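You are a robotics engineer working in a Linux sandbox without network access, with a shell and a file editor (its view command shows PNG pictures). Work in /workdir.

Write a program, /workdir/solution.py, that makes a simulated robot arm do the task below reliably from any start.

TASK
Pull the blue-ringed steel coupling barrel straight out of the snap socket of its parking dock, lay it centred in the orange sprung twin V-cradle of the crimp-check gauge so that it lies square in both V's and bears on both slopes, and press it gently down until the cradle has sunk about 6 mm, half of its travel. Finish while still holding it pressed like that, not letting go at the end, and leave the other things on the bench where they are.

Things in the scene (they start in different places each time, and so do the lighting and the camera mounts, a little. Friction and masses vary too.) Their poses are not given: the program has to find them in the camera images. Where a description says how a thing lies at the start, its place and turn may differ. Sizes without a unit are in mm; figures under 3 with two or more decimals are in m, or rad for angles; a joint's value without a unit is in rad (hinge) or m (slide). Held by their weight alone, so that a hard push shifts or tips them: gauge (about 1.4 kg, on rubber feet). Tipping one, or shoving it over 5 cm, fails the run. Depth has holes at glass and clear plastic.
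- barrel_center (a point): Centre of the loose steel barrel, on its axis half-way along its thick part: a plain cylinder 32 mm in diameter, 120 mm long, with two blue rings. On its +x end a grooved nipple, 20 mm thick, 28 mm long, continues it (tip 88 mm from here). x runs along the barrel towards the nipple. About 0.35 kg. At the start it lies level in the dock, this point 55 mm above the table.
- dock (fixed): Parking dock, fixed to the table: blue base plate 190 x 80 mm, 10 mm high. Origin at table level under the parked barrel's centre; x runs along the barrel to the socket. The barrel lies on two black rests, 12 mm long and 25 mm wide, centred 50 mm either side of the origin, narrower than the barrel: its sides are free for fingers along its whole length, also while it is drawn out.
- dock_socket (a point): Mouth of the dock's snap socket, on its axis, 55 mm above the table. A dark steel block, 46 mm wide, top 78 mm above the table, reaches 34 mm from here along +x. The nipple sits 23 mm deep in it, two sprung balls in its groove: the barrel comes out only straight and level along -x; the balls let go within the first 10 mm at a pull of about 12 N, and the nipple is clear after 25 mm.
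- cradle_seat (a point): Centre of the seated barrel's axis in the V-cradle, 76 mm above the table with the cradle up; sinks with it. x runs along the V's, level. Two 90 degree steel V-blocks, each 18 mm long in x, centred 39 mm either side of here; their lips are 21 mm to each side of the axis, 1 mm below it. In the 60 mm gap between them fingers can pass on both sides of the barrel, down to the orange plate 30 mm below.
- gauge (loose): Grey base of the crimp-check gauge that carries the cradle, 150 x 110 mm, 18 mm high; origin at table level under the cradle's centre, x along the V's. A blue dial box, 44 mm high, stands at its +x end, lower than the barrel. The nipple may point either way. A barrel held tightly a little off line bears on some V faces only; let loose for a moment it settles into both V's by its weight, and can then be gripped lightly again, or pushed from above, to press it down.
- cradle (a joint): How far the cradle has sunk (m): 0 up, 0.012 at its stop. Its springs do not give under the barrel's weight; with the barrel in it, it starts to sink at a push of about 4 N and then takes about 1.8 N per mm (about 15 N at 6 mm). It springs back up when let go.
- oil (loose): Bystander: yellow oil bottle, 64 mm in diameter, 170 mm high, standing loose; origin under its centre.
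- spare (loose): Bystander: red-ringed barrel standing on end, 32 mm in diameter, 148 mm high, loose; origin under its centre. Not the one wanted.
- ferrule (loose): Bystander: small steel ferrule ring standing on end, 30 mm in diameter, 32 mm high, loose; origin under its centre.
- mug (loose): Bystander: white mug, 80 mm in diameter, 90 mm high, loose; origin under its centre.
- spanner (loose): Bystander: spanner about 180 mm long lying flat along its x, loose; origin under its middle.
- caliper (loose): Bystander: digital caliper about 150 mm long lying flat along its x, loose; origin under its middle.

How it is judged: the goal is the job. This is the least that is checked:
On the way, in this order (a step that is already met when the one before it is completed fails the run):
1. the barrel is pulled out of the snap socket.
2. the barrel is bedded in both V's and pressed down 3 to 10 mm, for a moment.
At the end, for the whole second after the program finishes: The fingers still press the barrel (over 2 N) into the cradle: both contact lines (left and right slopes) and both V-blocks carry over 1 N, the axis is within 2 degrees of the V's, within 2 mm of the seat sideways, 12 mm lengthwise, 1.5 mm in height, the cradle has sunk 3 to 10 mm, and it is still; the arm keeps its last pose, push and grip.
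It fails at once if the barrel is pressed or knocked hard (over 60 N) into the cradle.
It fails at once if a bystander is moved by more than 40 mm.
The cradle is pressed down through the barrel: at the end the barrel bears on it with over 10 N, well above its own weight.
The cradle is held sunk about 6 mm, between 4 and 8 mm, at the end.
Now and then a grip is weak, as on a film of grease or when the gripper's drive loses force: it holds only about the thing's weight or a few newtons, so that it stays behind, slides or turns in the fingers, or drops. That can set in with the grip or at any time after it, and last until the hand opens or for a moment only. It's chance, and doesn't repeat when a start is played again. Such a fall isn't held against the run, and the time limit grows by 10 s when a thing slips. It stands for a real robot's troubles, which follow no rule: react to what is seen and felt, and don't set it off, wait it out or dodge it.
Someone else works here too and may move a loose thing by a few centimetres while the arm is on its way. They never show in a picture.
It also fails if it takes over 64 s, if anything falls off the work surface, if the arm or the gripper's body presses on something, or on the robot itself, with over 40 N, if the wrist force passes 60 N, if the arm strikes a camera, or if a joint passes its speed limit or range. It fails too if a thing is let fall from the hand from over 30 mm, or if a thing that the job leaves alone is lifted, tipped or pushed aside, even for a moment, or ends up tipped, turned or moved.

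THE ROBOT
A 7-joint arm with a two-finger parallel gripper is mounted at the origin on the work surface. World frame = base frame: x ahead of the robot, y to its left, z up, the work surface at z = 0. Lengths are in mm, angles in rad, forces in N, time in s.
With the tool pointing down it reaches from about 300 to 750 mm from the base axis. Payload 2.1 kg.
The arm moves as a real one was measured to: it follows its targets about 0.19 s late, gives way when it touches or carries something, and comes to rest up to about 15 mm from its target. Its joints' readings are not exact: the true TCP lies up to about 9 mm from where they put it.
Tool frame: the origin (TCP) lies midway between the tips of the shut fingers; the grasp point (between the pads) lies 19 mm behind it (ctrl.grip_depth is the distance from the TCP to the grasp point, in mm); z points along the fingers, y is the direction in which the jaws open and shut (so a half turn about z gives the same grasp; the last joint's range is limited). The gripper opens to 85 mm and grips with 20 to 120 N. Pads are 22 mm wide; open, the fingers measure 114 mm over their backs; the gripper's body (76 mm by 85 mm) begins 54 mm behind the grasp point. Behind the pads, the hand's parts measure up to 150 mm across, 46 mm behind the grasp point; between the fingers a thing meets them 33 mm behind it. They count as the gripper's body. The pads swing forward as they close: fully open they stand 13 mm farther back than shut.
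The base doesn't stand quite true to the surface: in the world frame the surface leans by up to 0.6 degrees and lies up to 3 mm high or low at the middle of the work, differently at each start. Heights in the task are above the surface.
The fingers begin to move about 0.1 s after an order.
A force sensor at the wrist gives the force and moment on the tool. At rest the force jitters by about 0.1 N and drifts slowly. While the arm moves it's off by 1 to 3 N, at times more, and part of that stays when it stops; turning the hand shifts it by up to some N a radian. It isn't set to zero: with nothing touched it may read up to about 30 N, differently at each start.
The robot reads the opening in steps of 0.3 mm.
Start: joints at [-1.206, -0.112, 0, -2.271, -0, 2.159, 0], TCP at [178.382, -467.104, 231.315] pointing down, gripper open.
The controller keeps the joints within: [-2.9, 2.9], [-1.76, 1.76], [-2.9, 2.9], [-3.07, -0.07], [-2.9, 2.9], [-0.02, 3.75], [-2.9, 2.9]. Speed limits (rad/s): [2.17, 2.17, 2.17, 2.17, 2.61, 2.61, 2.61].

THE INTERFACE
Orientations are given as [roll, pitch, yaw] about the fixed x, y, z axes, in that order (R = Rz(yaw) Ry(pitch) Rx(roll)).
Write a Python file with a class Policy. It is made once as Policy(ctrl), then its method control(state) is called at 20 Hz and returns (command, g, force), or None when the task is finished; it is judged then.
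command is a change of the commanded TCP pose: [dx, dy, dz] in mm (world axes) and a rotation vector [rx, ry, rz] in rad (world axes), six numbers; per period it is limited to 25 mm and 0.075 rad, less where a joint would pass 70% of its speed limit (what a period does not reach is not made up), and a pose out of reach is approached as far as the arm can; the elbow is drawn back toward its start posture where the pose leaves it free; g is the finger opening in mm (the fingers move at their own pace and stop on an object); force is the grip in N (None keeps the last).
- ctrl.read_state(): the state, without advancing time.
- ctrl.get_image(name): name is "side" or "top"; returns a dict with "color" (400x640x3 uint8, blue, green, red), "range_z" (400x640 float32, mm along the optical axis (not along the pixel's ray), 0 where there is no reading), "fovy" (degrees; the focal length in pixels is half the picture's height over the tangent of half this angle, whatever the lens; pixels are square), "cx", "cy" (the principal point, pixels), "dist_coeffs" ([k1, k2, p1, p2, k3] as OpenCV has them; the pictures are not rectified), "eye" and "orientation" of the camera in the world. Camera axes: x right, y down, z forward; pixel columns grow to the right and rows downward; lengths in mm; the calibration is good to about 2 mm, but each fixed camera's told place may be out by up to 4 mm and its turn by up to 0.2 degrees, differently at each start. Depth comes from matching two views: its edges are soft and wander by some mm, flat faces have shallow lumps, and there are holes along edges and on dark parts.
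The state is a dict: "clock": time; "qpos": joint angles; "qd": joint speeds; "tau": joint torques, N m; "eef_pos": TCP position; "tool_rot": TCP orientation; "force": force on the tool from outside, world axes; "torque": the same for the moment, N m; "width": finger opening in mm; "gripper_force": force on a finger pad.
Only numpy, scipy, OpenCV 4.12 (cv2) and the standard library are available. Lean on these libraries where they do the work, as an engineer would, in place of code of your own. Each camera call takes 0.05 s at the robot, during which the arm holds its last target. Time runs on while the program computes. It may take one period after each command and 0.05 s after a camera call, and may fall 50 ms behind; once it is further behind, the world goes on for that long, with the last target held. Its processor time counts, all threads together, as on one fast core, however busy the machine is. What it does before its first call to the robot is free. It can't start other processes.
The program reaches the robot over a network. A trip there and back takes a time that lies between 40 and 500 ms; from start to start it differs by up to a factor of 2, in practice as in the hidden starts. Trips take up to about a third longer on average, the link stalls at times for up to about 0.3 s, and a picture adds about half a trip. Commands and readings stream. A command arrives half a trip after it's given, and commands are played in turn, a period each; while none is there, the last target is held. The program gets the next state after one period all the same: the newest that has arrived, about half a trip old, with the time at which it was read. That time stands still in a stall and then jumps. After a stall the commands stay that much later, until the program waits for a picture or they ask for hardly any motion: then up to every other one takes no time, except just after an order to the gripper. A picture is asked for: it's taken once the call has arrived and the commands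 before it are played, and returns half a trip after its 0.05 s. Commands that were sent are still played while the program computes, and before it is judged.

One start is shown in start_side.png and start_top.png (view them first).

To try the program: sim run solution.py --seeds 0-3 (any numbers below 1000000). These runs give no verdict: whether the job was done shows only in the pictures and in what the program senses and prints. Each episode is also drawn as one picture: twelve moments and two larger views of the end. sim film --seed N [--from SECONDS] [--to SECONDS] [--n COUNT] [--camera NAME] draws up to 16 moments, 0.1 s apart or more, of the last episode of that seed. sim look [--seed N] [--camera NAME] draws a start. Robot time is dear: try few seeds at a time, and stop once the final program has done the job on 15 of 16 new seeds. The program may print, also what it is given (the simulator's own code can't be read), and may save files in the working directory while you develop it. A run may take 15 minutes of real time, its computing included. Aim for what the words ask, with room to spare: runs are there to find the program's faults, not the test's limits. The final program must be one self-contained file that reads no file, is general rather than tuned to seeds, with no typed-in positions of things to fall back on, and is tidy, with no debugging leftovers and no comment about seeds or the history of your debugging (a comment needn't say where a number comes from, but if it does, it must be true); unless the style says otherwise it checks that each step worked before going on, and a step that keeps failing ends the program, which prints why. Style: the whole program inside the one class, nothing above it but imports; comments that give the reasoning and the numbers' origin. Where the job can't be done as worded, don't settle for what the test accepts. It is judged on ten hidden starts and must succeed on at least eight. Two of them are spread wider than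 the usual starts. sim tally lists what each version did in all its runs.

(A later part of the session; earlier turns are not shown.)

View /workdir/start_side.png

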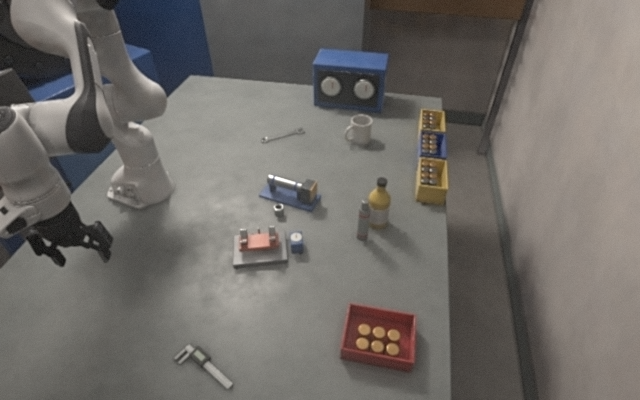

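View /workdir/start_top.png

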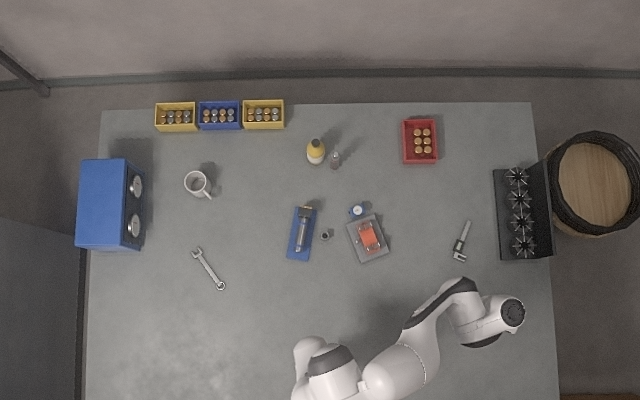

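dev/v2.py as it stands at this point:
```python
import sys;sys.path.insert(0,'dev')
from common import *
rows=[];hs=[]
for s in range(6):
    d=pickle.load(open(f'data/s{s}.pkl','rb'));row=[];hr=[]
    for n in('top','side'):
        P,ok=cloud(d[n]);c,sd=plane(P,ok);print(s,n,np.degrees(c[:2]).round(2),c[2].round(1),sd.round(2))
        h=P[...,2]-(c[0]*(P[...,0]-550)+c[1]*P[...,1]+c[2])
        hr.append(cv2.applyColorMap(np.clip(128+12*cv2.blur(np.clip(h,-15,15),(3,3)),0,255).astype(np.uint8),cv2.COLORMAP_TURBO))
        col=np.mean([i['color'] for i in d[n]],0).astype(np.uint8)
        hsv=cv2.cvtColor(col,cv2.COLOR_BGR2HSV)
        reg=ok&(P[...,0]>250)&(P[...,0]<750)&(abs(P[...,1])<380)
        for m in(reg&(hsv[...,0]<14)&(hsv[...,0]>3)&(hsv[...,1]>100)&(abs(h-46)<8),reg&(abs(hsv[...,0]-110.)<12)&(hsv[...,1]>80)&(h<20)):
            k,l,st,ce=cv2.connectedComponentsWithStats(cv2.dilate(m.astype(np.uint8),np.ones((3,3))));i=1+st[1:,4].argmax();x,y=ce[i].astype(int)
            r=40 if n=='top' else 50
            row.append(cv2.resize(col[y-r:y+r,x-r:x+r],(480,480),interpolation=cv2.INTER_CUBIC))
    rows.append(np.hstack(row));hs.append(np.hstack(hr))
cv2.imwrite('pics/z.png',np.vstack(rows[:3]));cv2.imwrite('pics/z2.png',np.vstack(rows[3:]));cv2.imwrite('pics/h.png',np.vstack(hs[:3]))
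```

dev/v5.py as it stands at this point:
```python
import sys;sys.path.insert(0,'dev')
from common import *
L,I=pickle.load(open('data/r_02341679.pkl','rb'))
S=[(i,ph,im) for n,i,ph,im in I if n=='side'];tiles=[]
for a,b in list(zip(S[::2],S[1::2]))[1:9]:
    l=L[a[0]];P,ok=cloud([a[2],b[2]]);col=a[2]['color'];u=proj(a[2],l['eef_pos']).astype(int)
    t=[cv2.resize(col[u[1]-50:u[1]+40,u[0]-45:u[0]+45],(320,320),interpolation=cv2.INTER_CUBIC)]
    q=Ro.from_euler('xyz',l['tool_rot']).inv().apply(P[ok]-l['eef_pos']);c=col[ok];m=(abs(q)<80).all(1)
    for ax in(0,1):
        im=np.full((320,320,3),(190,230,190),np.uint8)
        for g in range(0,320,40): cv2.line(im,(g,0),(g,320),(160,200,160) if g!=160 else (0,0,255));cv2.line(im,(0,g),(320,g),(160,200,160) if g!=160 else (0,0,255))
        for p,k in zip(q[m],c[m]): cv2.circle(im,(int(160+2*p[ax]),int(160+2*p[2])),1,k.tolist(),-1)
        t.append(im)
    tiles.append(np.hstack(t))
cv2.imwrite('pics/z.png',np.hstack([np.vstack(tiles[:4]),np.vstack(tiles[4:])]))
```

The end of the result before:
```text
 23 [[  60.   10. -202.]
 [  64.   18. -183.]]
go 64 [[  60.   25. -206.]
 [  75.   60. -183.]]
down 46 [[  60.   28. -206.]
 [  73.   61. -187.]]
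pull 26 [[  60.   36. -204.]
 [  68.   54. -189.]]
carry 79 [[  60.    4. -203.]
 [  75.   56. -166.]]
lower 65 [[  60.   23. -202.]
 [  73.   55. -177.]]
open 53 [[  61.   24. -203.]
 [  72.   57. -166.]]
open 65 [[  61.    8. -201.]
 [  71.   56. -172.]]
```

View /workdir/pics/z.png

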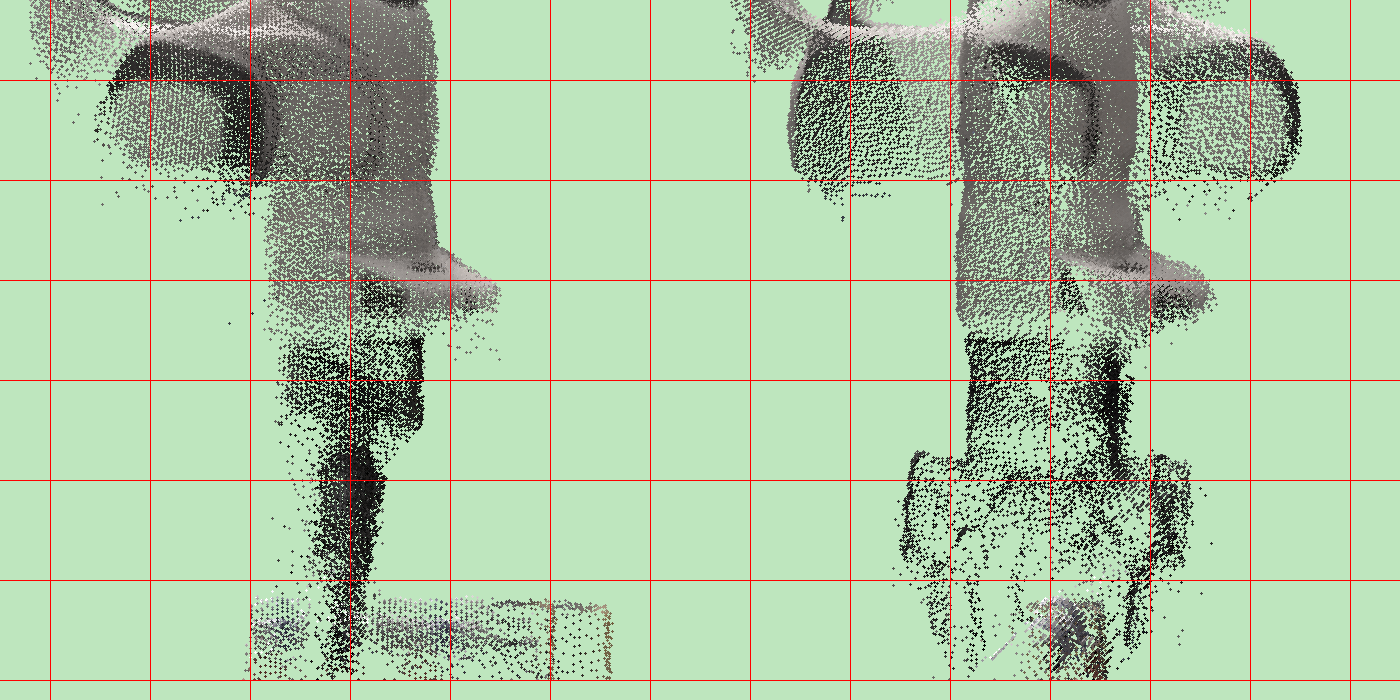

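```bash
cd /workdir; cat > solution.py <<'E'
from collections import deque
from types import SimpleNamespace

import cv2
import numpy as np
from scipy import ndimage
from scipy.optimize import least_squares
from scipy.spatial import cKDTree
from scipy.spatial.transform import Rotation


class Policy:
    """Pull the barrel from its dock, lay it in the V-cradle and hold it pressed 6 mm down.

    The barrel is let loose in the V's so that its weight squares it, and is then pushed from
    above with slightly parted fingertips, which cannot hold it off line as a grip could.

    A pose is [x, y, z, yaw, pitch, roll] (mm, rad). Things are kept in the bench frame: x and y
    as the side camera sees them, z the height above the table. The hand's pose is that of its
    grasp point by the joint readings; with all angles zero it points down, its jaws along y.
    The job is a generator that is advanced once a period and yields the axes to be trimmed.
    """

    class Setback(Exception):
        """A step did not work; the hand may open and the job can be taken up again."""

    class Failure(Exception):
        """The job cannot go on."""

    # From the task description.
    PERIOD = 0.05
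    RADIUS = 16.0
    HALF_LENGTH = 60.0
    DOCK_HEIGHT = 55.0
    SEAT_HEIGHT = 76.0
    PRELOAD = 4.0           # N at which the cradle starts to sink
    SPRING_RATE = 1.8       # N/mm from there on
    SINK = 6.0

    RING_X = 40.0           # rings' distance from the centre, measured in the pictures
    BALANCE_X = 5.0         # the nipple's volume moves the centre of mass about this far
    CLEAR = 29.0            # the nipple is out after 25 mm; the rest covers the camera's error
    GRIP = 70.0             # N, several times the socket's 12 N pull
    OPEN = 64.0             # 16 mm of play either side, yet narrow enough to miss neighbours
    LOOSE = 48.0            # frees the barrel and stays inside the post beside the cradle
    PARTED = 16.0           # tips meet the barrel 30 degrees off its crown and cannot roll off
    ATTEMPTS = 5

    UP = np.array([0.0, 0, 1, 0, 0, 0])
    ALL_AXES = np.ones(6)
    BUT_HEIGHT = ALL_AXES - UP
    NO_AXES = np.zeros(6)

    def __init__(self, ctrl):
        self.ctrl = ctrl
        self.cameras = {}
        self.scene = None                   # first top view's points, without the barrel
        self.dock = self.gauge = self.barrel = None
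        self.table = None                   # its z for the arm, as coefficients of x, y and 1
        self.offset = np.zeros(2)           # x and y by the joint readings minus the bench's
        self.state = self.hand = self.force = None
        self.home = self.goal = self.sent = None
        self.fresh = True
        self.trim = np.zeros(6)
        self.unseen_trim = deque(maxlen=10)  # 0.5 s: the arm's lag plus the network's
        self.opening = self.OPEN
        self.holding = False
        self.job = self._run()

    def control(self, state):
        self._sense(state)
        try:
            if self.holding and state["width"] < 1.5 * self.RADIUS:
                self.holding, self.barrel = False, None
                axes = self.job.throw(self.Setback("the barrel slipped out of the fingers"))
            else:
                axes = next(self.job)
        except StopIteration:
            return None
        except self.Failure as reason:
            print(f"Giving up: {reason}.")
            return None
        return self._command(axes), self.opening, self.GRIP

    # ------------------------------------------------------------------ the job

    def _run(self):
        self.home, self.goal, self.sent = self.hand.copy(), self.hand.copy(), self.hand.copy()
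        self._survey()
        for _ in range(self.ATTEMPTS):
            try:
                if self.barrel is None:
                    yield from self._search()
                if not self._is_seated():
                    yield from self._pick()
                    if self._is_docked():
                        yield from self._pull()
                    yield from self._lay()
                yield from self._press()
                return
            except self.Setback as reason:
                print(f"At {self.state['clock']:.1f} s {reason}.")
                yield from self._back_off()
        raise self.Failure(f"{self.ATTEMPTS} attempts failed for the reasons above")

    def _pick(self):
        """Grip the barrel across its middle, wherever it lies."""
        # 85 mm up, the fingers are seen clear of the barrel and of the socket.
        yield from self._travel(self._for_arm(self.barrel) + 85 * self.UP)
        view = yield from self._still_view()
        self._calibrate(view)
        seen = self._fit_barrel(view, self.barrel)
        if seen is not None:
            self.barrel = seen
        grasp = self.barrel
        if self._is_docked():
            # The whole dock gives the axis more exactly than the barrel alone.
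            along = min(self._local(self.barrel[:3], self.dock)[0], 0)
            self.barrel = self._shifted(self.dock, along, 0, self.DOCK_HEIGHT)
            grasp = self._shifted(self.barrel, self.BALANCE_X, 0, 0)
        zero = self.force
        for axes in self._descend(self._for_arm(grasp), speed=70):
            if self.force[2] - zero[2] > 12:    # more than fingertips brushing the table
                self.barrel = None
                raise self.Setback("the fingers met something on the way down")
            yield axes

        # Close slowly and go along with the finger that touches first.
        zero = yield from self._steady_force()
        for opening in np.r_[np.arange(self.OPEN, 25, -2.0), np.zeros(10)]:
            self.opening = opening
            self._give_way(zero, (0, 1, 0), slack=1.0)
            yield self.NO_AXES
        yield from self._catch_up()
        if abs(self.state["width"] - 2 * self.RADIUS) > 5:
            self.barrel = None
            raise self.Setback(f"the fingers shut to {self.state['width']:.0f} mm, off the barrel")
        if self.state["gripper_force"] < self.GRIP / 4:
            raise self.Setback(f"the grip is weak ({self.state['gripper_force']:.0f} N)")
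        self.holding = True

    def _pull(self):
        """Draw the barrel level along the dock's -x until the nipple is clear."""
        outward = self._shifted(self.dock, -1, 0, 0) - self.dock
        start, zero = self.hand.copy(), self.force
        stroke = self.CLEAR + 6 + self._local(self.barrel[:3], self.dock)[0]
        lead = drawn = peak = 0.0
        while drawn < stroke:
            # The arm was measured to give about 2.5 mm per N, so the target must run some 45 mm
            # ahead before the balls let go. That lead then carries the hand most of the way.
            step = self.fresh * (1.5 if drawn < 10 or lead < stroke + 12 else 0.4)
            self.goal += step * outward
            lead += step
            self._give_way(zero, (0, 1, 1), slack=4.0)  # slack covers the barrel's weight
            yield self.NO_AXES
            drawn = (self.hand - start) @ outward
            peak = max(peak, (zero - self.force) @ outward[:3])
            if peak > 35 or lead > 130:                 # three times what it should take
                raise self.Setback(f"the barrel is stuck in the socket at {peak:.0f} N")
        self.goal -= (lead - drawn - 8) * outward       # 8 mm: taken up by the joints' friction

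        view = yield from self._still_view()
        expected = self.barrel + (self.hand - start) @ outward * outward
        seen = self._fit_barrel(view, expected)
        if seen is not None:
            self.barrel = seen
        elif peak > 8:                                  # out of sight, but the snap was felt
            self.barrel = expected
        if self._is_docked():
            raise self.Setback(f"the barrel stayed in the socket (pull {peak:.0f} N)")

    def _lay(self):
        """Carry the barrel to the cradle, set it down in the V's and let it settle."""
        yield from self._travel(self._for_arm(self._seat()) + 65 * self.UP)
        for _ in range(3):
            gap = yield from self._line_up()
            if (yield from self._touch_down(gap)):
                break
            yield from self._move(self.hand + 50 * self.UP)
        else:
            raise self.Failure("the barrel keeps meeting something above the seat")

        # The V's have centred the hand, which tells where the seat is for the arm.
        seat = self._for_arm(self._seat())
        self.offset += (self._shifted(seat, 0, self._local(self.hand[:3], seat)[1], 0) - seat)[:2]
        self.goal[2] = self.hand[2] - 5     # unwind the push, or the open hand would lurch down
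        self.holding, self.opening = False, self.LOOSE
        yield from self._wait(0.3)
        yield from self._catch_up()
        self.barrel = self._seat()

    def _line_up(self):
        """Bring the barrel just over the seat and return the height that is left.

        Barrel and cradle are measured in the same picture, so the errors of the camera's mount
        and of the joints cancel, and a moved gauge or a barrel shifted in the fingers is followed.
        """
        hover = 26.0    # barrel and fingertips are then still 8 mm above the V's lips
        for attempt in range(6):
            view = yield from self._still_view()
            self._track_gauge(view)
            seat = self._facing(self._seat(), self.hand[3])
            expected = self._for_bench(self.hand)
            seen = self._fit_barrel(view, expected, tilts=np.radians(np.arange(-60, 61, 10)))
            error = seat - (expected if seen is None else seen)
            along, across, _ = self._local(seat[:3] + error[:3], seat)
            # Centring gives way to the 19 mm of room the fingers have between the V-blocks.
            fingers = self._local(expected[:3] + error[:3], seat)[0]
            along -= fingers - np.clip(fingers, -14, 14)
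            error[:2] = (self._shifted(seat, along, across, 0) - seat)[:2]
            miss, skew = np.hypot(along, across), np.hypot(*error[3:5])
            if attempt and miss < 2 + attempt and skew < 0.06 and -error[2] < hover + 10:
                return -error[2]
            if skew < 0.05:
                error[3:5] /= 2     # this small, it is as much the fit's noise as a real skew
            target = self.hand + error + (hover if miss < 15 and skew < 0.15 else 55) * self.UP
            target[4:] = np.clip(target[4], -0.85, 0.85), 0     # keeps the gripper off the gauge
            yield from self._descend(target, speed=45)
        raise self.Failure("the barrel cannot be lined up with the cradle")

    def _touch_down(self, gap):
        """Lower until the V's carry the barrel; False if it is stopped well above the seat."""
        level = self.hand[2] - gap
        zero = yield from self._steady_force()
        while self.hand[2] > level - 6 and self.goal[2] > level - 45:
            load = self.force[2] - zero[2]
            if load > 5:            # the barrel's 3.4 N and a little more
                break
            free = self.hand[2] > level + 5 and load < 1.5
            self.goal[2] -= self.fresh * (1.0 if free else 0.7)
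            if not free:
                self._give_way(zero, (0, 1, 0), slack=0.7)
            yield self.BUT_HEIGHT if free else self.NO_AXES
        return self.hand[2] < level + 7

    def _press(self):
        """Check that the barrel lies in the seat, then push it down and keep pushing."""
        # The tips must pass above the crown before they close; 16 mm covers the height errors.
        above = (self.RADIUS + self.ctrl.grip_depth + 16) * self.UP
        target = self._for_arm(self._seat()) + above
        yield from self._move(target)
        yield from self._wait(0.25)
        yield from self._settle(self.UP, tolerance=6)
        self.opening = self.PARTED
        view = yield from self._still_view()
        self._track_gauge(view)
        self.barrel = self._fit_barrel(view, self._seat())
        if not self._is_seated():
            raise self.Setback("the barrel does not lie centred in the V's")
        target = self._for_arm(self._seat()) + above
        self.goal[[0, 1, 3]] = target[[0, 1, 3]]
        yield from self._settle(self.BUT_HEIGHT, tolerance=5)

        # The sensor is zeroed here, as it stays true over the slow, short way that is left.
        zero = yield from self._steady_force()
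        wanted = self.PRELOAD + self.SPRING_RATE * self.SINK
        push, knee = 0.0, self.hand[2]
        while push < wanted - 0.6:
            while push < wanted - 0.4:
                if push < self.PRELOAD:
                    knee = self.hand[2]
                if self.hand[2] < target[2] - 40 or self.goal[2] < target[2] - 110:
                    raise self.Setback("the fingertips found no hold on top of the barrel")
                # Slowing down toward the end keeps the late arm from overshooting.
                self.goal[2] -= self.fresh * np.clip(0.16 * (wanted - push), 0.15, 0.8)
                if push > 2:
                    self._give_way(zero, (1, 1, 0), slack=1.0)  # so both slopes bear alike
                yield self.BUT_HEIGHT if push < 1 else self.NO_AXES
                push = self.force[2] - zero[2]
            yield from self._wait(0.3)
            force = (yield from self._steady_force()) - zero
            push = force[2]

        # The hand's travel checks the spring's word; it includes about 1 mm of give in the tips.
        travel = knee - self.hand[2]
        report = f"{push:.1f} N over {travel:.1f} mm, {np.hypot(*force[:2]):.1f} N sideways"
        if abs(travel - 1 - self.SINK) > 2.5 or push > wanted + 2 or np.hypot(*force[:2]) > 6:
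            raise self.Setback(f"the press felt wrong: {report}")
        print(f"Holding the barrel pressed: {report}.")

    def _back_off(self):
        """Take the strain out of the arm, open the fingers and leave upward."""
        self.holding = False
        yield from self._move(self.hand.copy(), speed=150)
        self.opening = self.OPEN
        yield from self._wait(0.4)
        yield from self._move(self.goal + 50 * self.UP)

    def _search(self):
        """Find a lost barrel, with the arm out of the cameras' way, once it lies still."""
        yield from self._travel(self.home)
        before = None
        for _ in range(12):
            yield from self._wait(0.3)
            found = self._find_barrel(self._look("top"))
            if found is not None and before is not None:
                if np.linalg.norm((found - before)[:3]) < 4:
                    if not 280 < np.hypot(*found[:2]) < 790:
                        raise self.Failure("the barrel has rolled out of reach")
                    self.barrel = found
                    return
            before = found
        raise self.Failure("the barrel is not to be seen lying still anywhere")

    def _seat(self):
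        return self.gauge + self.SEAT_HEIGHT * self.UP

    def _is_docked(self):
        along, across, height = self._local(self.barrel[:3], self.dock)
        return -self.CLEAR < along < 15 and np.hypot(across, height - self.DOCK_HEIGHT) < 12

    def _is_seated(self):
        """Within 6 mm of the seat (half of what is allowed lengthwise), and in line with it."""
        if self.barrel is None:
            return False
        error = self._facing(self.barrel, self.gauge[3]) - self._seat()
        return np.linalg.norm(error[:3]) < 6 and np.hypot(*error[3:5]) < 0.1

    # ------------------------------------------------------------------ motion

    def _sense(self, state):
        self.fresh = self.state is None or state["clock"] > self.state["clock"]
        self.state, self.force = state, np.array(state["force"])
        turn = Rotation.from_euler("xyz", state["tool_rot"]) * Rotation.from_euler("x", np.pi)
        point = state["eef_pos"] + turn.apply([0, 0, self.ctrl.grip_depth])
        self.hand = np.r_[point, turn.as_euler("ZYX")]

    def _command(self, axes):
        """The step to the goal plus a trim, which integrates away the arm's sag and friction.

        Trim that cannot show in the readings yet counts as done, or the loop would hunt.
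        """
        scale = np.array([1, 1, 1, 0.004, 0.004, 0.004])    # 1 mm at the hand's 250 mm length
        error = self.goal - self.hand - sum(self.unseen_trim)
        step = self.fresh * axes * np.clip(0.3 * error, -1.5 * scale, 1.5 * scale)
        self.unseen_trim.append(step)
        self.trim = np.clip(self.trim + step, -25 * scale, 25 * scale)
        old, self.sent = self.sent, self.goal + self.trim
        tips = [self._shifted(pose, 0, 0, -self.ctrl.grip_depth)[:3] for pose in (old, self.sent)]
        return np.r_[tips[1] - tips[0], (self._turn(self.sent) * self._turn(old).inv()).as_rotvec()]

    def _move(self, target, speed=100, axes=NO_AXES):
        """Ease the goal along a straight line; speed is the mean, the peak is 1.6 times that."""
        start, change = self.goal.copy(), target - self.goal
        seconds = max(np.linalg.norm(change[:3]) / speed, np.linalg.norm(change[3:]) / 0.7, 0.3)
        for phase in np.linspace(0, np.pi, int(seconds / self.PERIOD) + 2)[1:]:
            self.goal = start + change * (1 - np.cos(phase)) / 2
            yield axes

    def _descend(self, target, speed):
        """Go down to a pose exactly, trimming on the way, while the joints are not stuck."""
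        yield from self._move(target, speed, self.BUT_HEIGHT)
        yield from self._wait(0.35, self.BUT_HEIGHT)
        yield from self._settle(self.ALL_AXES, tolerance=1.5)

    def _travel(self, target):
        """Go up, across and down, as low as the things under the way allow."""
        way = np.linspace(self.goal[:2], target[:2], 30)
        # The barrel's tip reaches 88 mm from the hand, and things may be moved a little.
        under = cKDTree(way).query(self.scene[:, :2])[0] < 125
        height = max(self.scene[under, 2].max(initial=0) + 55, target[2])
        if self.goal[2] < height - 10:
            yield from self._move(self.goal + (height - self.goal[2]) * self.UP, speed=120)
            yield from self._wait(0.15)
        yield from self._move(target + (height - target[2]) * self.UP, speed=270)
        if height > target[2] + 10:
            yield from self._wait(0.15)
            yield from self._move(target, speed=120)
        yield from self._wait(0.2)

    def _settle(self, axes, tolerance):
        """Trim for up to 1.5 s; what is left then is caught by the next look or touch."""
        allowed = tolerance * np.array([1, 1, 1.5, 0.007, 0.007, 0.01])
        for _ in range(30):
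            if np.all(abs(self.goal - self.hand) * axes < allowed):
                return
            yield axes

    def _give_way(self, zero, directions, slack):
        """Move the goal with the force beyond the slack (N), along the chosen axes of the hand."""
        force = self._turn(self.goal).inv().apply(self.force - zero) * directions
        step = np.clip(0.12 * (force - np.clip(force, -slack, slack)), -0.8, 0.8)
        self.goal = self._shifted(self.goal, *(self.fresh * step))

    def _wait(self, seconds, axes=NO_AXES):
        for _ in range(round(seconds / self.PERIOD)):
            yield axes

    def _catch_up(self):
        """A picture is taken only after all commands are played, so it ends any backlog."""
        self.ctrl.get_image("side")
        yield from self._wait(0.1)

    def _steady_force(self):
        samples = []
        while len(samples) < 4:
            yield self.NO_AXES
            if self.fresh:
                samples.append(self.force)
        return np.mean(samples, axis=0)

    def _still_view(self):
        """A side view with the arm at rest, and the hand's pose brought up to date with it."""
        yield from self._wait(0.2)
        view = self._look("side")
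        yield self.NO_AXES
        return view

    # ------------------------------------------------------------------ frames

    @staticmethod
    def _turn(pose):
        return Rotation.from_euler("ZYX", pose[3:])

    def _local(self, points, pose):
        return (points - pose[:3]) @ self._turn(pose).as_matrix()

    def _shifted(self, pose, x, y, z):
        """The pose moved along its own axes."""
        return np.r_[pose[:3] + self._turn(pose).apply([x, y, z]), pose[3:]]

    @staticmethod
    def _facing(pose, yaw):
        """The same axis, pointing whichever way is nearer to the given yaw."""
        flips = round((pose[3] - yaw) / np.pi)
        return np.r_[pose[:3], pose[3] - flips * np.pi, pose[4] * (-1) ** flips, 0]

    def _for_arm(self, pose):
        """A bench pose for the hand; facing away from the base keeps the last joint mid-range."""
        pose = self._facing(pose, np.arctan2(pose[1], pose[0]))
        return pose + np.r_[self.offset, self.table @ [*pose[:2], 1], 0, 0, 0]

    def _for_bench(self, pose):
        return pose - np.r_[self.offset, self.table @ [*pose[:2], 1], 0, 0, 0]

    # ------------------------------------------------------------------ vision

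    def _look(self, name, frames=2):
        """The points over the bench with their colours relative to the table's grey."""
        shots = [self.ctrl.get_image(name) for _ in range(frames)]
        depths = np.array([shot["range_z"] for shot in shots]).reshape(frames, -1)
        depth = depths.sum(0) / np.maximum((depths > 0).sum(0), 1)
        colour = sum(shot["color"].reshape(-1, 3).astype(np.float32) for shot in shots) / frames
        if name not in self.cameras:
            self.cameras[name] = self._mount(shots[0], depth)
        camera = self.cameras[name]
        points = camera.eye + camera.rays * depth[:, None]
        keep = (depth > 0) & self._in_reach(points) & (points[:, 2] > -20)
        points, colour = points[keep], colour[keep]
        blue, green, red = (colour / np.median(colour[abs(points[:, 2]) < 4][::10], axis=0)).T
        return SimpleNamespace(
            eye=camera.eye, points=points, light=np.maximum(blue, red),
            warmth=(red - blue) / (red + blue + 0.1),       # above 0 reddish, below 0 bluish
            yellow=(green - blue) / np.maximum(red - blue, 0.01))   # 0 red, 1 yellow

    @staticmethod
    def _in_reach(points):
        """The arm's reach, widened by the size of the things."""
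        radius = np.hypot(points[:, 0], points[:, 1])
        return (points[:, 0] > 0) & (radius > 170) & (radius < 900)

    def _mount(self, shot, depth):
        """A camera's eye and pixel rays, with z counted from the table as it sees it."""
        rows, columns = shot["range_z"].shape
        focal = rows / 2 / np.tan(np.radians(shot["fovy"]) / 2)
        matrix = np.array([[focal, 0, shot["cx"]], [0, focal, shot["cy"]], [0, 0, 1]])
        pixels = np.mgrid[:columns, :rows].T.reshape(-1, 1, 2).astype(np.float32)
        flat = cv2.undistortPoints(pixels, matrix, np.array(shot["dist_coeffs"]))[:, 0]
        rays = Rotation.from_euler("xyz", shot["orientation"]).apply(np.insert(flat, 2, 1, axis=1))
        eye = np.array(shot["eye"], float)
        points = (eye + rays * depth[:, None])[::3]
        points = points[self._in_reach(points) & (abs(points[:, 2]) < 25)]
        basis, inside = np.c_[points[:, :2], np.ones(len(points))], np.ones(len(points), bool)
        for _ in range(6):
            plane = np.linalg.lstsq(basis[inside], points[inside, 2], rcond=None)[0]
            height = points[:, 2] - basis @ plane
            inside = abs(height) < 2.5 * height[inside].std()
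        eye[2] -= plane @ [*eye[:2], 1]
        rays[:, 2] -= rays[:, :2] @ plane[:2]
        return SimpleNamespace(eye=eye, rays=rays, plane=plane)

    def _survey(self):
        """Find dock and gauge from the top, where nothing hides them; refine from the side."""
        top, side = self._look("top"), self._look("side")
        plate = top.points[(top.warmth < -0.12) & (top.points[:, 2] < 20)]
        coarse = self._detect(top, plate, self._dock_shape, centre=12), self._find_gauge(top)
        if coarse[0] is None or coarse[1] is None:
            raise self.Failure(f"the {'dock' if coarse[0] is None else 'gauge'} is not to be seen")
        fine = [self._fit_fixture(side, shape, self._fit_fixture(side, shape, pose)[0])[0]
                for shape, pose in zip((self._dock_shape, self._gauge_shape), coarse)]
        shift = np.r_[np.mean(np.subtract(fine, coarse), axis=0)[:2], 0, 0, 0, 0]
        self.cameras["top"].eye = top.eye + shift[:3]
        # The side camera's depth was measured to be half as noisy: four times the weight.
        self.dock, self.gauge = 0.8 * np.array(fine) + 0.2 * (np.array(coarse) + shift)
        self.barrel = self.dock + self.DOCK_HEIGHT * self.UP
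        self.offset = -shift[:2] / 2

        # The cameras' heights are about as uncertain as the table's: believe half.
        self.table = (self.cameras["top"].plane + self.cameras["side"].plane) / 2
        self.table[2] -= self.table @ [*(self.dock + self.gauge)[:2] / 2, 1] / 2
        points = top.points + shift[:3]
        points = points[(points[:, 2] > 8) & (points[:, 2] < 190)]  # only the arm is taller
        self.scene = points[self._barrel_shape(self._local(points, self.barrel)) > 8]

    def _find_gauge(self, view):
        """Look for the orange plate, 30 mm below the seat."""
        orange = (view.warmth > 0.17) & (view.yellow > 0.05) & (view.yellow < 0.5)
        plate = view.points[orange & (abs(view.points[:, 2] - self.SEAT_HEIGHT + 30) < 9)]
        if self.gauge is None:
            return self._detect(view, plate, self._gauge_shape)
        plate = plate[np.linalg.norm(plate[:, :2] - self.gauge[:2], axis=1) < 140]
        yaws = self.gauge[3] + np.radians(np.arange(-30, 31, 10))
        return self._detect(view, plate, self._gauge_shape, yaws=yaws)

    def _track_gauge(self, view):
        """Someone may have moved the gauge. If it is hidden, its last place stands."""
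        found = self._find_gauge(view)
        if found is not None:
            self.gauge = found

    @staticmethod
    def _clusters(points):
        """The five largest groups of points that hang together in plan, on a 10 mm grid."""
        if len(points) == 0:
            return []
        cells = tuple(((points[:, :2] - points[:, :2].min(0)) // 10).astype(int).T)
        grid = np.zeros(np.max(cells, axis=1) + 1, bool)
        grid[cells] = True
        labels = ndimage.label(ndimage.binary_dilation(grid), np.ones((3, 3)))[0][cells]
        sizes = np.bincount(labels)
        return [points[labels == label] for label in np.argsort(-sizes)[:5] if sizes[label] >= 30]

    def _detect(self, view, patches, shape, centre=0, yaws=np.radians(np.arange(-180, 180, 15))):
        """Colour only proposes places; the depth, which glare and shade leave alone, decides.

        centre is the x of the coloured patch's middle in the thing's own frame.
        """
        best, best_share = None, 0.6
        for patch in self._clusters(patches):
            middle = cv2.minAreaRect(patch[:, :2].astype(np.float32))[0]
            near = np.linalg.norm(view.points[:, :2] - middle, axis=1) < 130
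            points = view.points[near][::4]
            guesses = [self._shifted(np.r_[middle, 0, yaw, 0, 0], -centre, 0, 0) for yaw in yaws]
            costs = [np.minimum(abs(shape(self._local(points, g))), 15).sum() for g in guesses]
            pose, share = self._fit_fixture(view, shape, guesses[np.argmin(costs)])
            if share > best_share:
                best, best_share = pose, share
        return best

    def _fit_fixture(self, view, shape, guess):
        """Slide and turn a shape over the table; also tell what share of its points fit."""
        x, y, z = self._local(view.points, guess).T
        points = view.points[(abs(x - 20) < 125) & (abs(y) < 75) & (z < 82)]   # encloses either
        if len(points) < 100:
            return guess, 0.0
        fit = least_squares(
            lambda q: shape(self._local(points, np.r_[q[:2], 0, q[2], 0, 0])), guess[[0, 1, 3]],
            loss="cauchy", f_scale=3, x_scale=[1, 1, 0.015], ftol=1e-4, max_nfev=20)
        pose = np.r_[fit.x[:2], 0, fit.x[2], 0, 0]
        footprint = shape(self._local(points, pose) * [1, 1, 0] + [0, 0, 5]) < 0
        return pose, np.sum(abs(fit.fun[footprint]) < 5) / max(footprint.sum(), 100)

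    def _fit_barrel(self, view, guess, tilts=(0,)):
        """The barrel's pose near a guess, or None if no barrel shows there."""
        rays = view.points - view.eye
        ranges = np.linalg.norm(rays, axis=1)
        rays /= ranges[:, None]
        near = np.linalg.norm(np.cross(rays, guess[:3] - view.eye), axis=1) < 130
        steel = view.points[near & (view.light > 0.4)]  # not the black fingers, rests or socket

        def mantle(pose, margin):
            """Points on the upper half of the barrel; the lower half is mixed with its rests."""
            x, y, z = self._local(steel, pose).T
            on = abs(np.hypot(y, z) - self.RADIUS) < margin
            return steel[on & (abs(x) < self.HALF_LENGTH - 3) & (z > 4 - margin)]

        def varied(pose, change):
            return self._shifted(pose, 0, *change[:2]) + np.r_[0, 0, 0, change[2:] / 50, 0]

        def misfit(change, pose, points):
            return np.hypot(*self._local(points, varied(pose, change)).T[1:]) - self.RADIUS

        guesses = [np.r_[guess[:4], guess[4] + tilt, 0] + rise * self.UP
                   for tilt in tilts for rise in (0, -8, 8)]
        pose = max(guesses, key=lambda g: len(mantle(g, 5)))
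        for margin in (10, 5, 4):
            points = mantle(pose, margin)
            if len(points) < 30:
                return None
            fit = least_squares(misfit, np.zeros(4), args=(pose, points), loss="cauchy",
                                f_scale=margin / 3, x_scale=5, ftol=1e-4, max_nfev=15)
            pose = varied(pose, fit.x)
            along = self._barrel_middle(pose, view.eye, rays[near], ranges[near], view.warmth[near])
            pose = self._shifted(pose, along, 0, 0)
        # A barrel lies no lower than the table allows, and shows over a good part of its length.
        length = 5 * len(np.unique(self._local(mantle(pose, 3), pose)[:, 0] // 5))
        return pose if length >= 50 and pose[2] > self.RADIUS - 8 else None

    def _barrel_middle(self, pose, eye, rays, ranges, warmth):
        """Where the middle lies along a known axis, from the barrel's ends and its rings.

        A ray that stops on the mantle votes for barrel there, one that passes through votes
        against, and one that stops short, on a finger for instance, says nothing.
        """
        origin, rays = self._local(eye, pose), rays @ self._turn(pose).as_matrix()
        slope = np.hypot(rays[:, 1], rays[:, 2])
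        closest = -(rays[:, 1:] @ origin[1:]) / slope ** 2
        miss = np.linalg.norm(origin[1:] + closest[:, None] * rays[:, 1:], axis=1)
        hit = closest - np.sqrt(np.maximum(self.RADIUS ** 2 - miss ** 2, 0)) / slope
        used = (miss < 9) & (ranges - hit > -7)     # away from the outline, where depth is soft
        beyond, x = (ranges - hit)[used], (origin[0] + hit * rays[:, 0])[used]
        vote = np.clip((6 - beyond) / 2, -1, 1)     # the nipple lies 6 mm below the mantle
        blue = np.clip(-warmth[used] / 0.1, 0, 3) * (vote > 0)
        middles = np.arange(-55, 55, 0.5)
        distance = abs(x - middles[:, None])
        score = (np.clip((self.HALF_LENGTH - distance) / 8 + 0.5, 0, 1) @ vote
                 + np.exp(-((distance - self.RING_X) / 5) ** 2) @ blue)
        return middles[np.argmax(score - 0.05 * abs(middles))]   # a tie goes to the guess

    def _find_barrel(self, view):
        """Look for the barrel among the points that were not there at the start."""
        self._track_gauge(view)
        points = view.points[(view.points[:, 2] > 20) & (view.points[:, 2] < 130)]
        points = points[cKDTree(self.scene).query(points)[0] > 9]
        points = points[self._gauge_shape(self._local(points, self.gauge)) > 7]
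        for patch in self._clusters(points):
            middle = patch.mean(0)
            axis = np.linalg.svd(patch - middle, full_matrices=False)[2][0]
            guess = np.r_[middle, np.arctan2(axis[1], axis[0]), -np.arcsin(axis[2]), 0]
            pose = self._fit_barrel(view, guess - 0.75 * self.RADIUS * self.UP)
            if pose is not None:
                local = self._local(view.points, pose)
                on = self._barrel_shape(local) < 4
                ring = abs(abs(local[:, 0]) - self.RING_X) < 5
                if np.sum(view.warmth[on & ring] < -0.05) >= 5:     # not the red-ringed spare
                    return pose
        return None

    def _calibrate(self, view):
        """See where the open fingers really are, which the joints tell only to 9 mm."""
        hand = self._for_bench(self.hand)
        local = self._local(view.points, hand)
        points = local[np.all(abs(local - [0, 0, 12]) < [35, 70, 18], axis=1)]
        if len(points) < 30:
            return
        inner = self.state["width"] / 2

        def misfit(shift):
            """The pads are 22 mm wide; a finger was measured about 13 mm thick there."""
            folded = abs(points - [*shift, 0]) - [0, inner + 6.5, 0]
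            return self._box(folded, -11, 11, 6.5, -100, 100)

        shift = least_squares(misfit, np.zeros(2), loss="cauchy", f_scale=2, x_scale=5).x
        if np.hypot(*shift) < 18:   # more than joints and camera together can be out
            self.offset -= (self._shifted(hand, *shift, 0) - hand)[:2]

    # ------------------------------------------------------------------ shapes
    # Signed distances in each thing's own frame. The sizes are the task's, except these, fitted
    # to depth pictures: the place of the dock's plate, the socket's back, the orange plate, the
    # V-blocks' width and the dial box's plan.

    @staticmethod
    def _box(points, x0, x1, half_width, z0, z1):
        half = [(x1 - x0) / 2, half_width, (z1 - z0) / 2]
        excess = abs(points - [(x0 + x1) / 2, 0, (z0 + z1) / 2]) - half
        return np.linalg.norm(np.maximum(excess, 0), axis=1) + np.minimum(excess.max(1), 0)

    def _barrel_shape(self, points):
        x, y, z = points.T
        return np.maximum(abs(x) - self.HALF_LENGTH, np.hypot(y, z) - self.RADIUS)

    def _dock_shape(self, points):
        return np.min([
            points[:, 2],                                           # table
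            self._box(points, -82, 108, 40, -30, 10),               # plate
            self._box(abs(points), 44, 56, 12.5, -30, 39),          # both rests
            self._box(points, 65, 101, 23, -30, 78),                # socket
            self._barrel_shape(points - [0, 0, self.DOCK_HEIGHT]),
        ], axis=0)

    def _gauge_shape(self, points):
        slopes = (points[:, 2] - self.SEAT_HEIGHT - abs(points[:, 1])) / np.sqrt(2) + self.RADIUS
        return np.min([
            points[:, 2],                                           # table
            self._box(points, -75, 75, 55, -30, 18),                # base
            self._box(points, -55, 55, 26, 22, 46),                 # orange plate on its springs
            self._box(points, 86, 123, 25, -30, 44),                # dial box
            np.maximum(self._box(abs(points), 30, 48, 25, 46, 75), slopes),     # both V-blocks
        ], axis=0)
E
cat > dev/off.py <<'E'
import sys,time,pickle,numpy as np;sys.path.insert(0,'.')
from solution import Policy
np.set_printoptions(precision=1,suppress=True,linewidth=200)
U=np.array([1,1,1,57.3,57.3,57.3])
class C:
    grip_depth=18.7
    def get_image(s,n): return s.q[n].pop(0)
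def rel(p,b,ref):
    if b is None: return None
    b=p._facing(b,ref[3]);return np.r_[p._local(b[:3],ref),(b-ref)[3:5]*57.3]
if __name__=='__main__':
  for s in range(6):
    d=pickle.load(open(f'data/s{s}.pkl','rb'));c=C();c.q=d;p=Policy(c);t=time.process_time();p._survey()
    print(s,(p.dock*U)[[0,1,3]],(p.gauge*U)[[0,1,3]],p.offset,'%.2fs'%(time.process_time()-t))
    for n in('side','top'):
        v=p._look(n);t=time.process_time();b=p._fit_barrel(v,p._shifted(p.barrel,-35,5,3));print('   ',n,rel(p,b,p.barrel),'%.2f'%(time.process_time()-t),'find',rel(p,p._find_barrel(v),p.barrel) if n=='top' else '')
  L,I=pickle.load(open('data/r_02341679.pkl','rb'));c=C();c.q={n:[i[3] for i in I if i[0]==n] for n in('top','side')};p=Policy(c);p._survey();G=p.gauge
  for i in [i for i in I if i[0]=='side'][2::2]:
    p._sense(L[min(i[1]+1,len(L)-1)]);v=p._look('side')
    if i[2]=='go': print(p.offset);p._calibrate(v);print(p.offset)
    h=p._for_bench(p.hand);g=p.barrel if i[2] in('go','down') else h if i[2] in('pull','carry','lower') else p._seat()
    t=time.process_time();b=p._fit_barrel(v,g,np.radians(np.arange(-60,61,10)) if i[2] in('carry','lower') else (0,));gg=p._find_gauge(v)
    print(i[2],'hand',rel(p,b,h),'ref',rel(p,b,p.barrel if i[2] in('go','down','pull') else p._seat()),'gauge',rel(p,gg,G),'%.2f'%(time.process_time()-t))
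E
OMP_NUM_THREADS=1 OPENBLAS_NUM_THREADS=1 python3 dev/off.py
```

```text
0 [531.6 196.8 -27.2] [ 604.4 -196.1   13.8] [ 1.9 -0.4] 0.44s
    side [ 4.  -0.3 -0.2 -0.9 -0.2] 0.03 find 
    top [ 3.5 -2.4 -4.   1.8  0.7] 0.04 find [ 3.7 -2.7 -3.8  1.9  0.9]
1 [ 624.6 -185.6   26. ] [639.  248.4  -5.4] [-2.2  5. ] 0.50s
    side [ 1.  -0.9 -0.7 -1.5 -0.1] 0.05 find 
    top [ 0.5 -0.7 -1.5 -5.2  0.6] 0.03 find [ 0.5 -0.6 -1.6 -5.1  0.7]
2 [521.7 277.9 -23.2] [ 646.9 -173.9  -24.7] [ 1.5 -1.4] 0.33s
    side [ 5.5 -1.4  0.6  0.7 -1.3] 0.03 find 
    top [ 2.   1.7 -0.8  0.3 -1.8] 0.03 find [ 1.8  1.9 -0.8  0.4 -1.8]
3 [ 451.  -124.9    4.4] [563.2 253.5 -20. ] [-0.4 -2.8] 0.50s
    side [ 2.5 -0.9 -0.6 -1.2  0.5] 0.03 find 
    top [ 4.   0.2 -0.8  0.2  1.7] 0.03 find [ 4.2  0.3 -0.8  1.2  1.2]
4 [524.7 247.3 -24.3] [ 488.4 -222.1  -18.7] [-0.8 -0.6] 0.52s
    side [ 5.  -0.6 -0.6  1.   1.2] 0.03 find 
    top [ 9.4  3.4  0.7  0.2 -3.2] 0.04 find [ 6.9  2.7 -0.5 -2.1 -0.7]
5 [ 560.4 -225.3  -12.1] [519.1 187.1 -25.6] [0.2 0.8] 0.37s
    side [ 4.  -0.5 -0.3 -0.3  0. ] 0.03 find 
    top [ 1.5  0.1 -0.1  4.   2.3] 0.03 find [ 1.8  0.2 -0.1  4.   2.3]
[ 2.2 -0.1]
[ 8.8 -6.1]
go hand [  13.3   -4.3 -101.    -2.2    0.1] ref [ 5.  -0.8 -0.  -2.1  0.3] gauge [ 0.4  0.1  0.  -0.3  0. ] 0.07
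down hand [55.6 -1.4 -1.3  4.4 -4.6] ref [46.8  1.4  2.8  4.2 -4.7] gauge [-0.   0.2  0.  -0.3  0. ] 0.07
pull hand [17.4 -2.7 -1.5 -1.6  4.3] ref [-26.3   1.1   1.4  -0.7   3.3] gauge [ 0.1  0.2  0.  -0.4  0. ] 0.08
carry hand [17.  -1.9 -4.2 -0.1  0.6] ref [12.1  4.6 57.1  0.9  0.9] gauge [ 0.   0.2  0.  -0.5  0. ] 0.10
lower hand [16.5 -1.9 -4.6 -0.8  0.5] ref [12.1  5.  19.5 -0.8  0.3] gauge [ 0.3 -0.1  0.  -0.4  0. ] 0.10
open hand [14.6 -8.2  5.  -1.4  0.2] ref [ 9.5 -1.7 -0.4 -1.2 -0.3] gauge [ 0.4 -0.   0.  -0.5  0. ] 0.09
open hand [ 22.4 -13.5 -46.6  -1.2  -1.2] ref [ 9.5 -2.2 -0.4 -1.2 -0.3] gauge [ 0.5  0.1  0.  -0.4  0. ] 0.09
press hand [ 24.5 -13.9 -37.6  -1.5  -1.3] ref [ 9.5 -1.4 -6.2 -1.5  0.4] gauge [ 0.9  0.7  0.  -0.7  0. ] 0.10
more hand [ 22.1 -31.6   4.8  -0.8  -3.3] ref [ 12.5  -1.9 -11.5  -0.3  -1. ] gauge [ 0.8  0.9  0.  -0.9  0. ] 0.10
```

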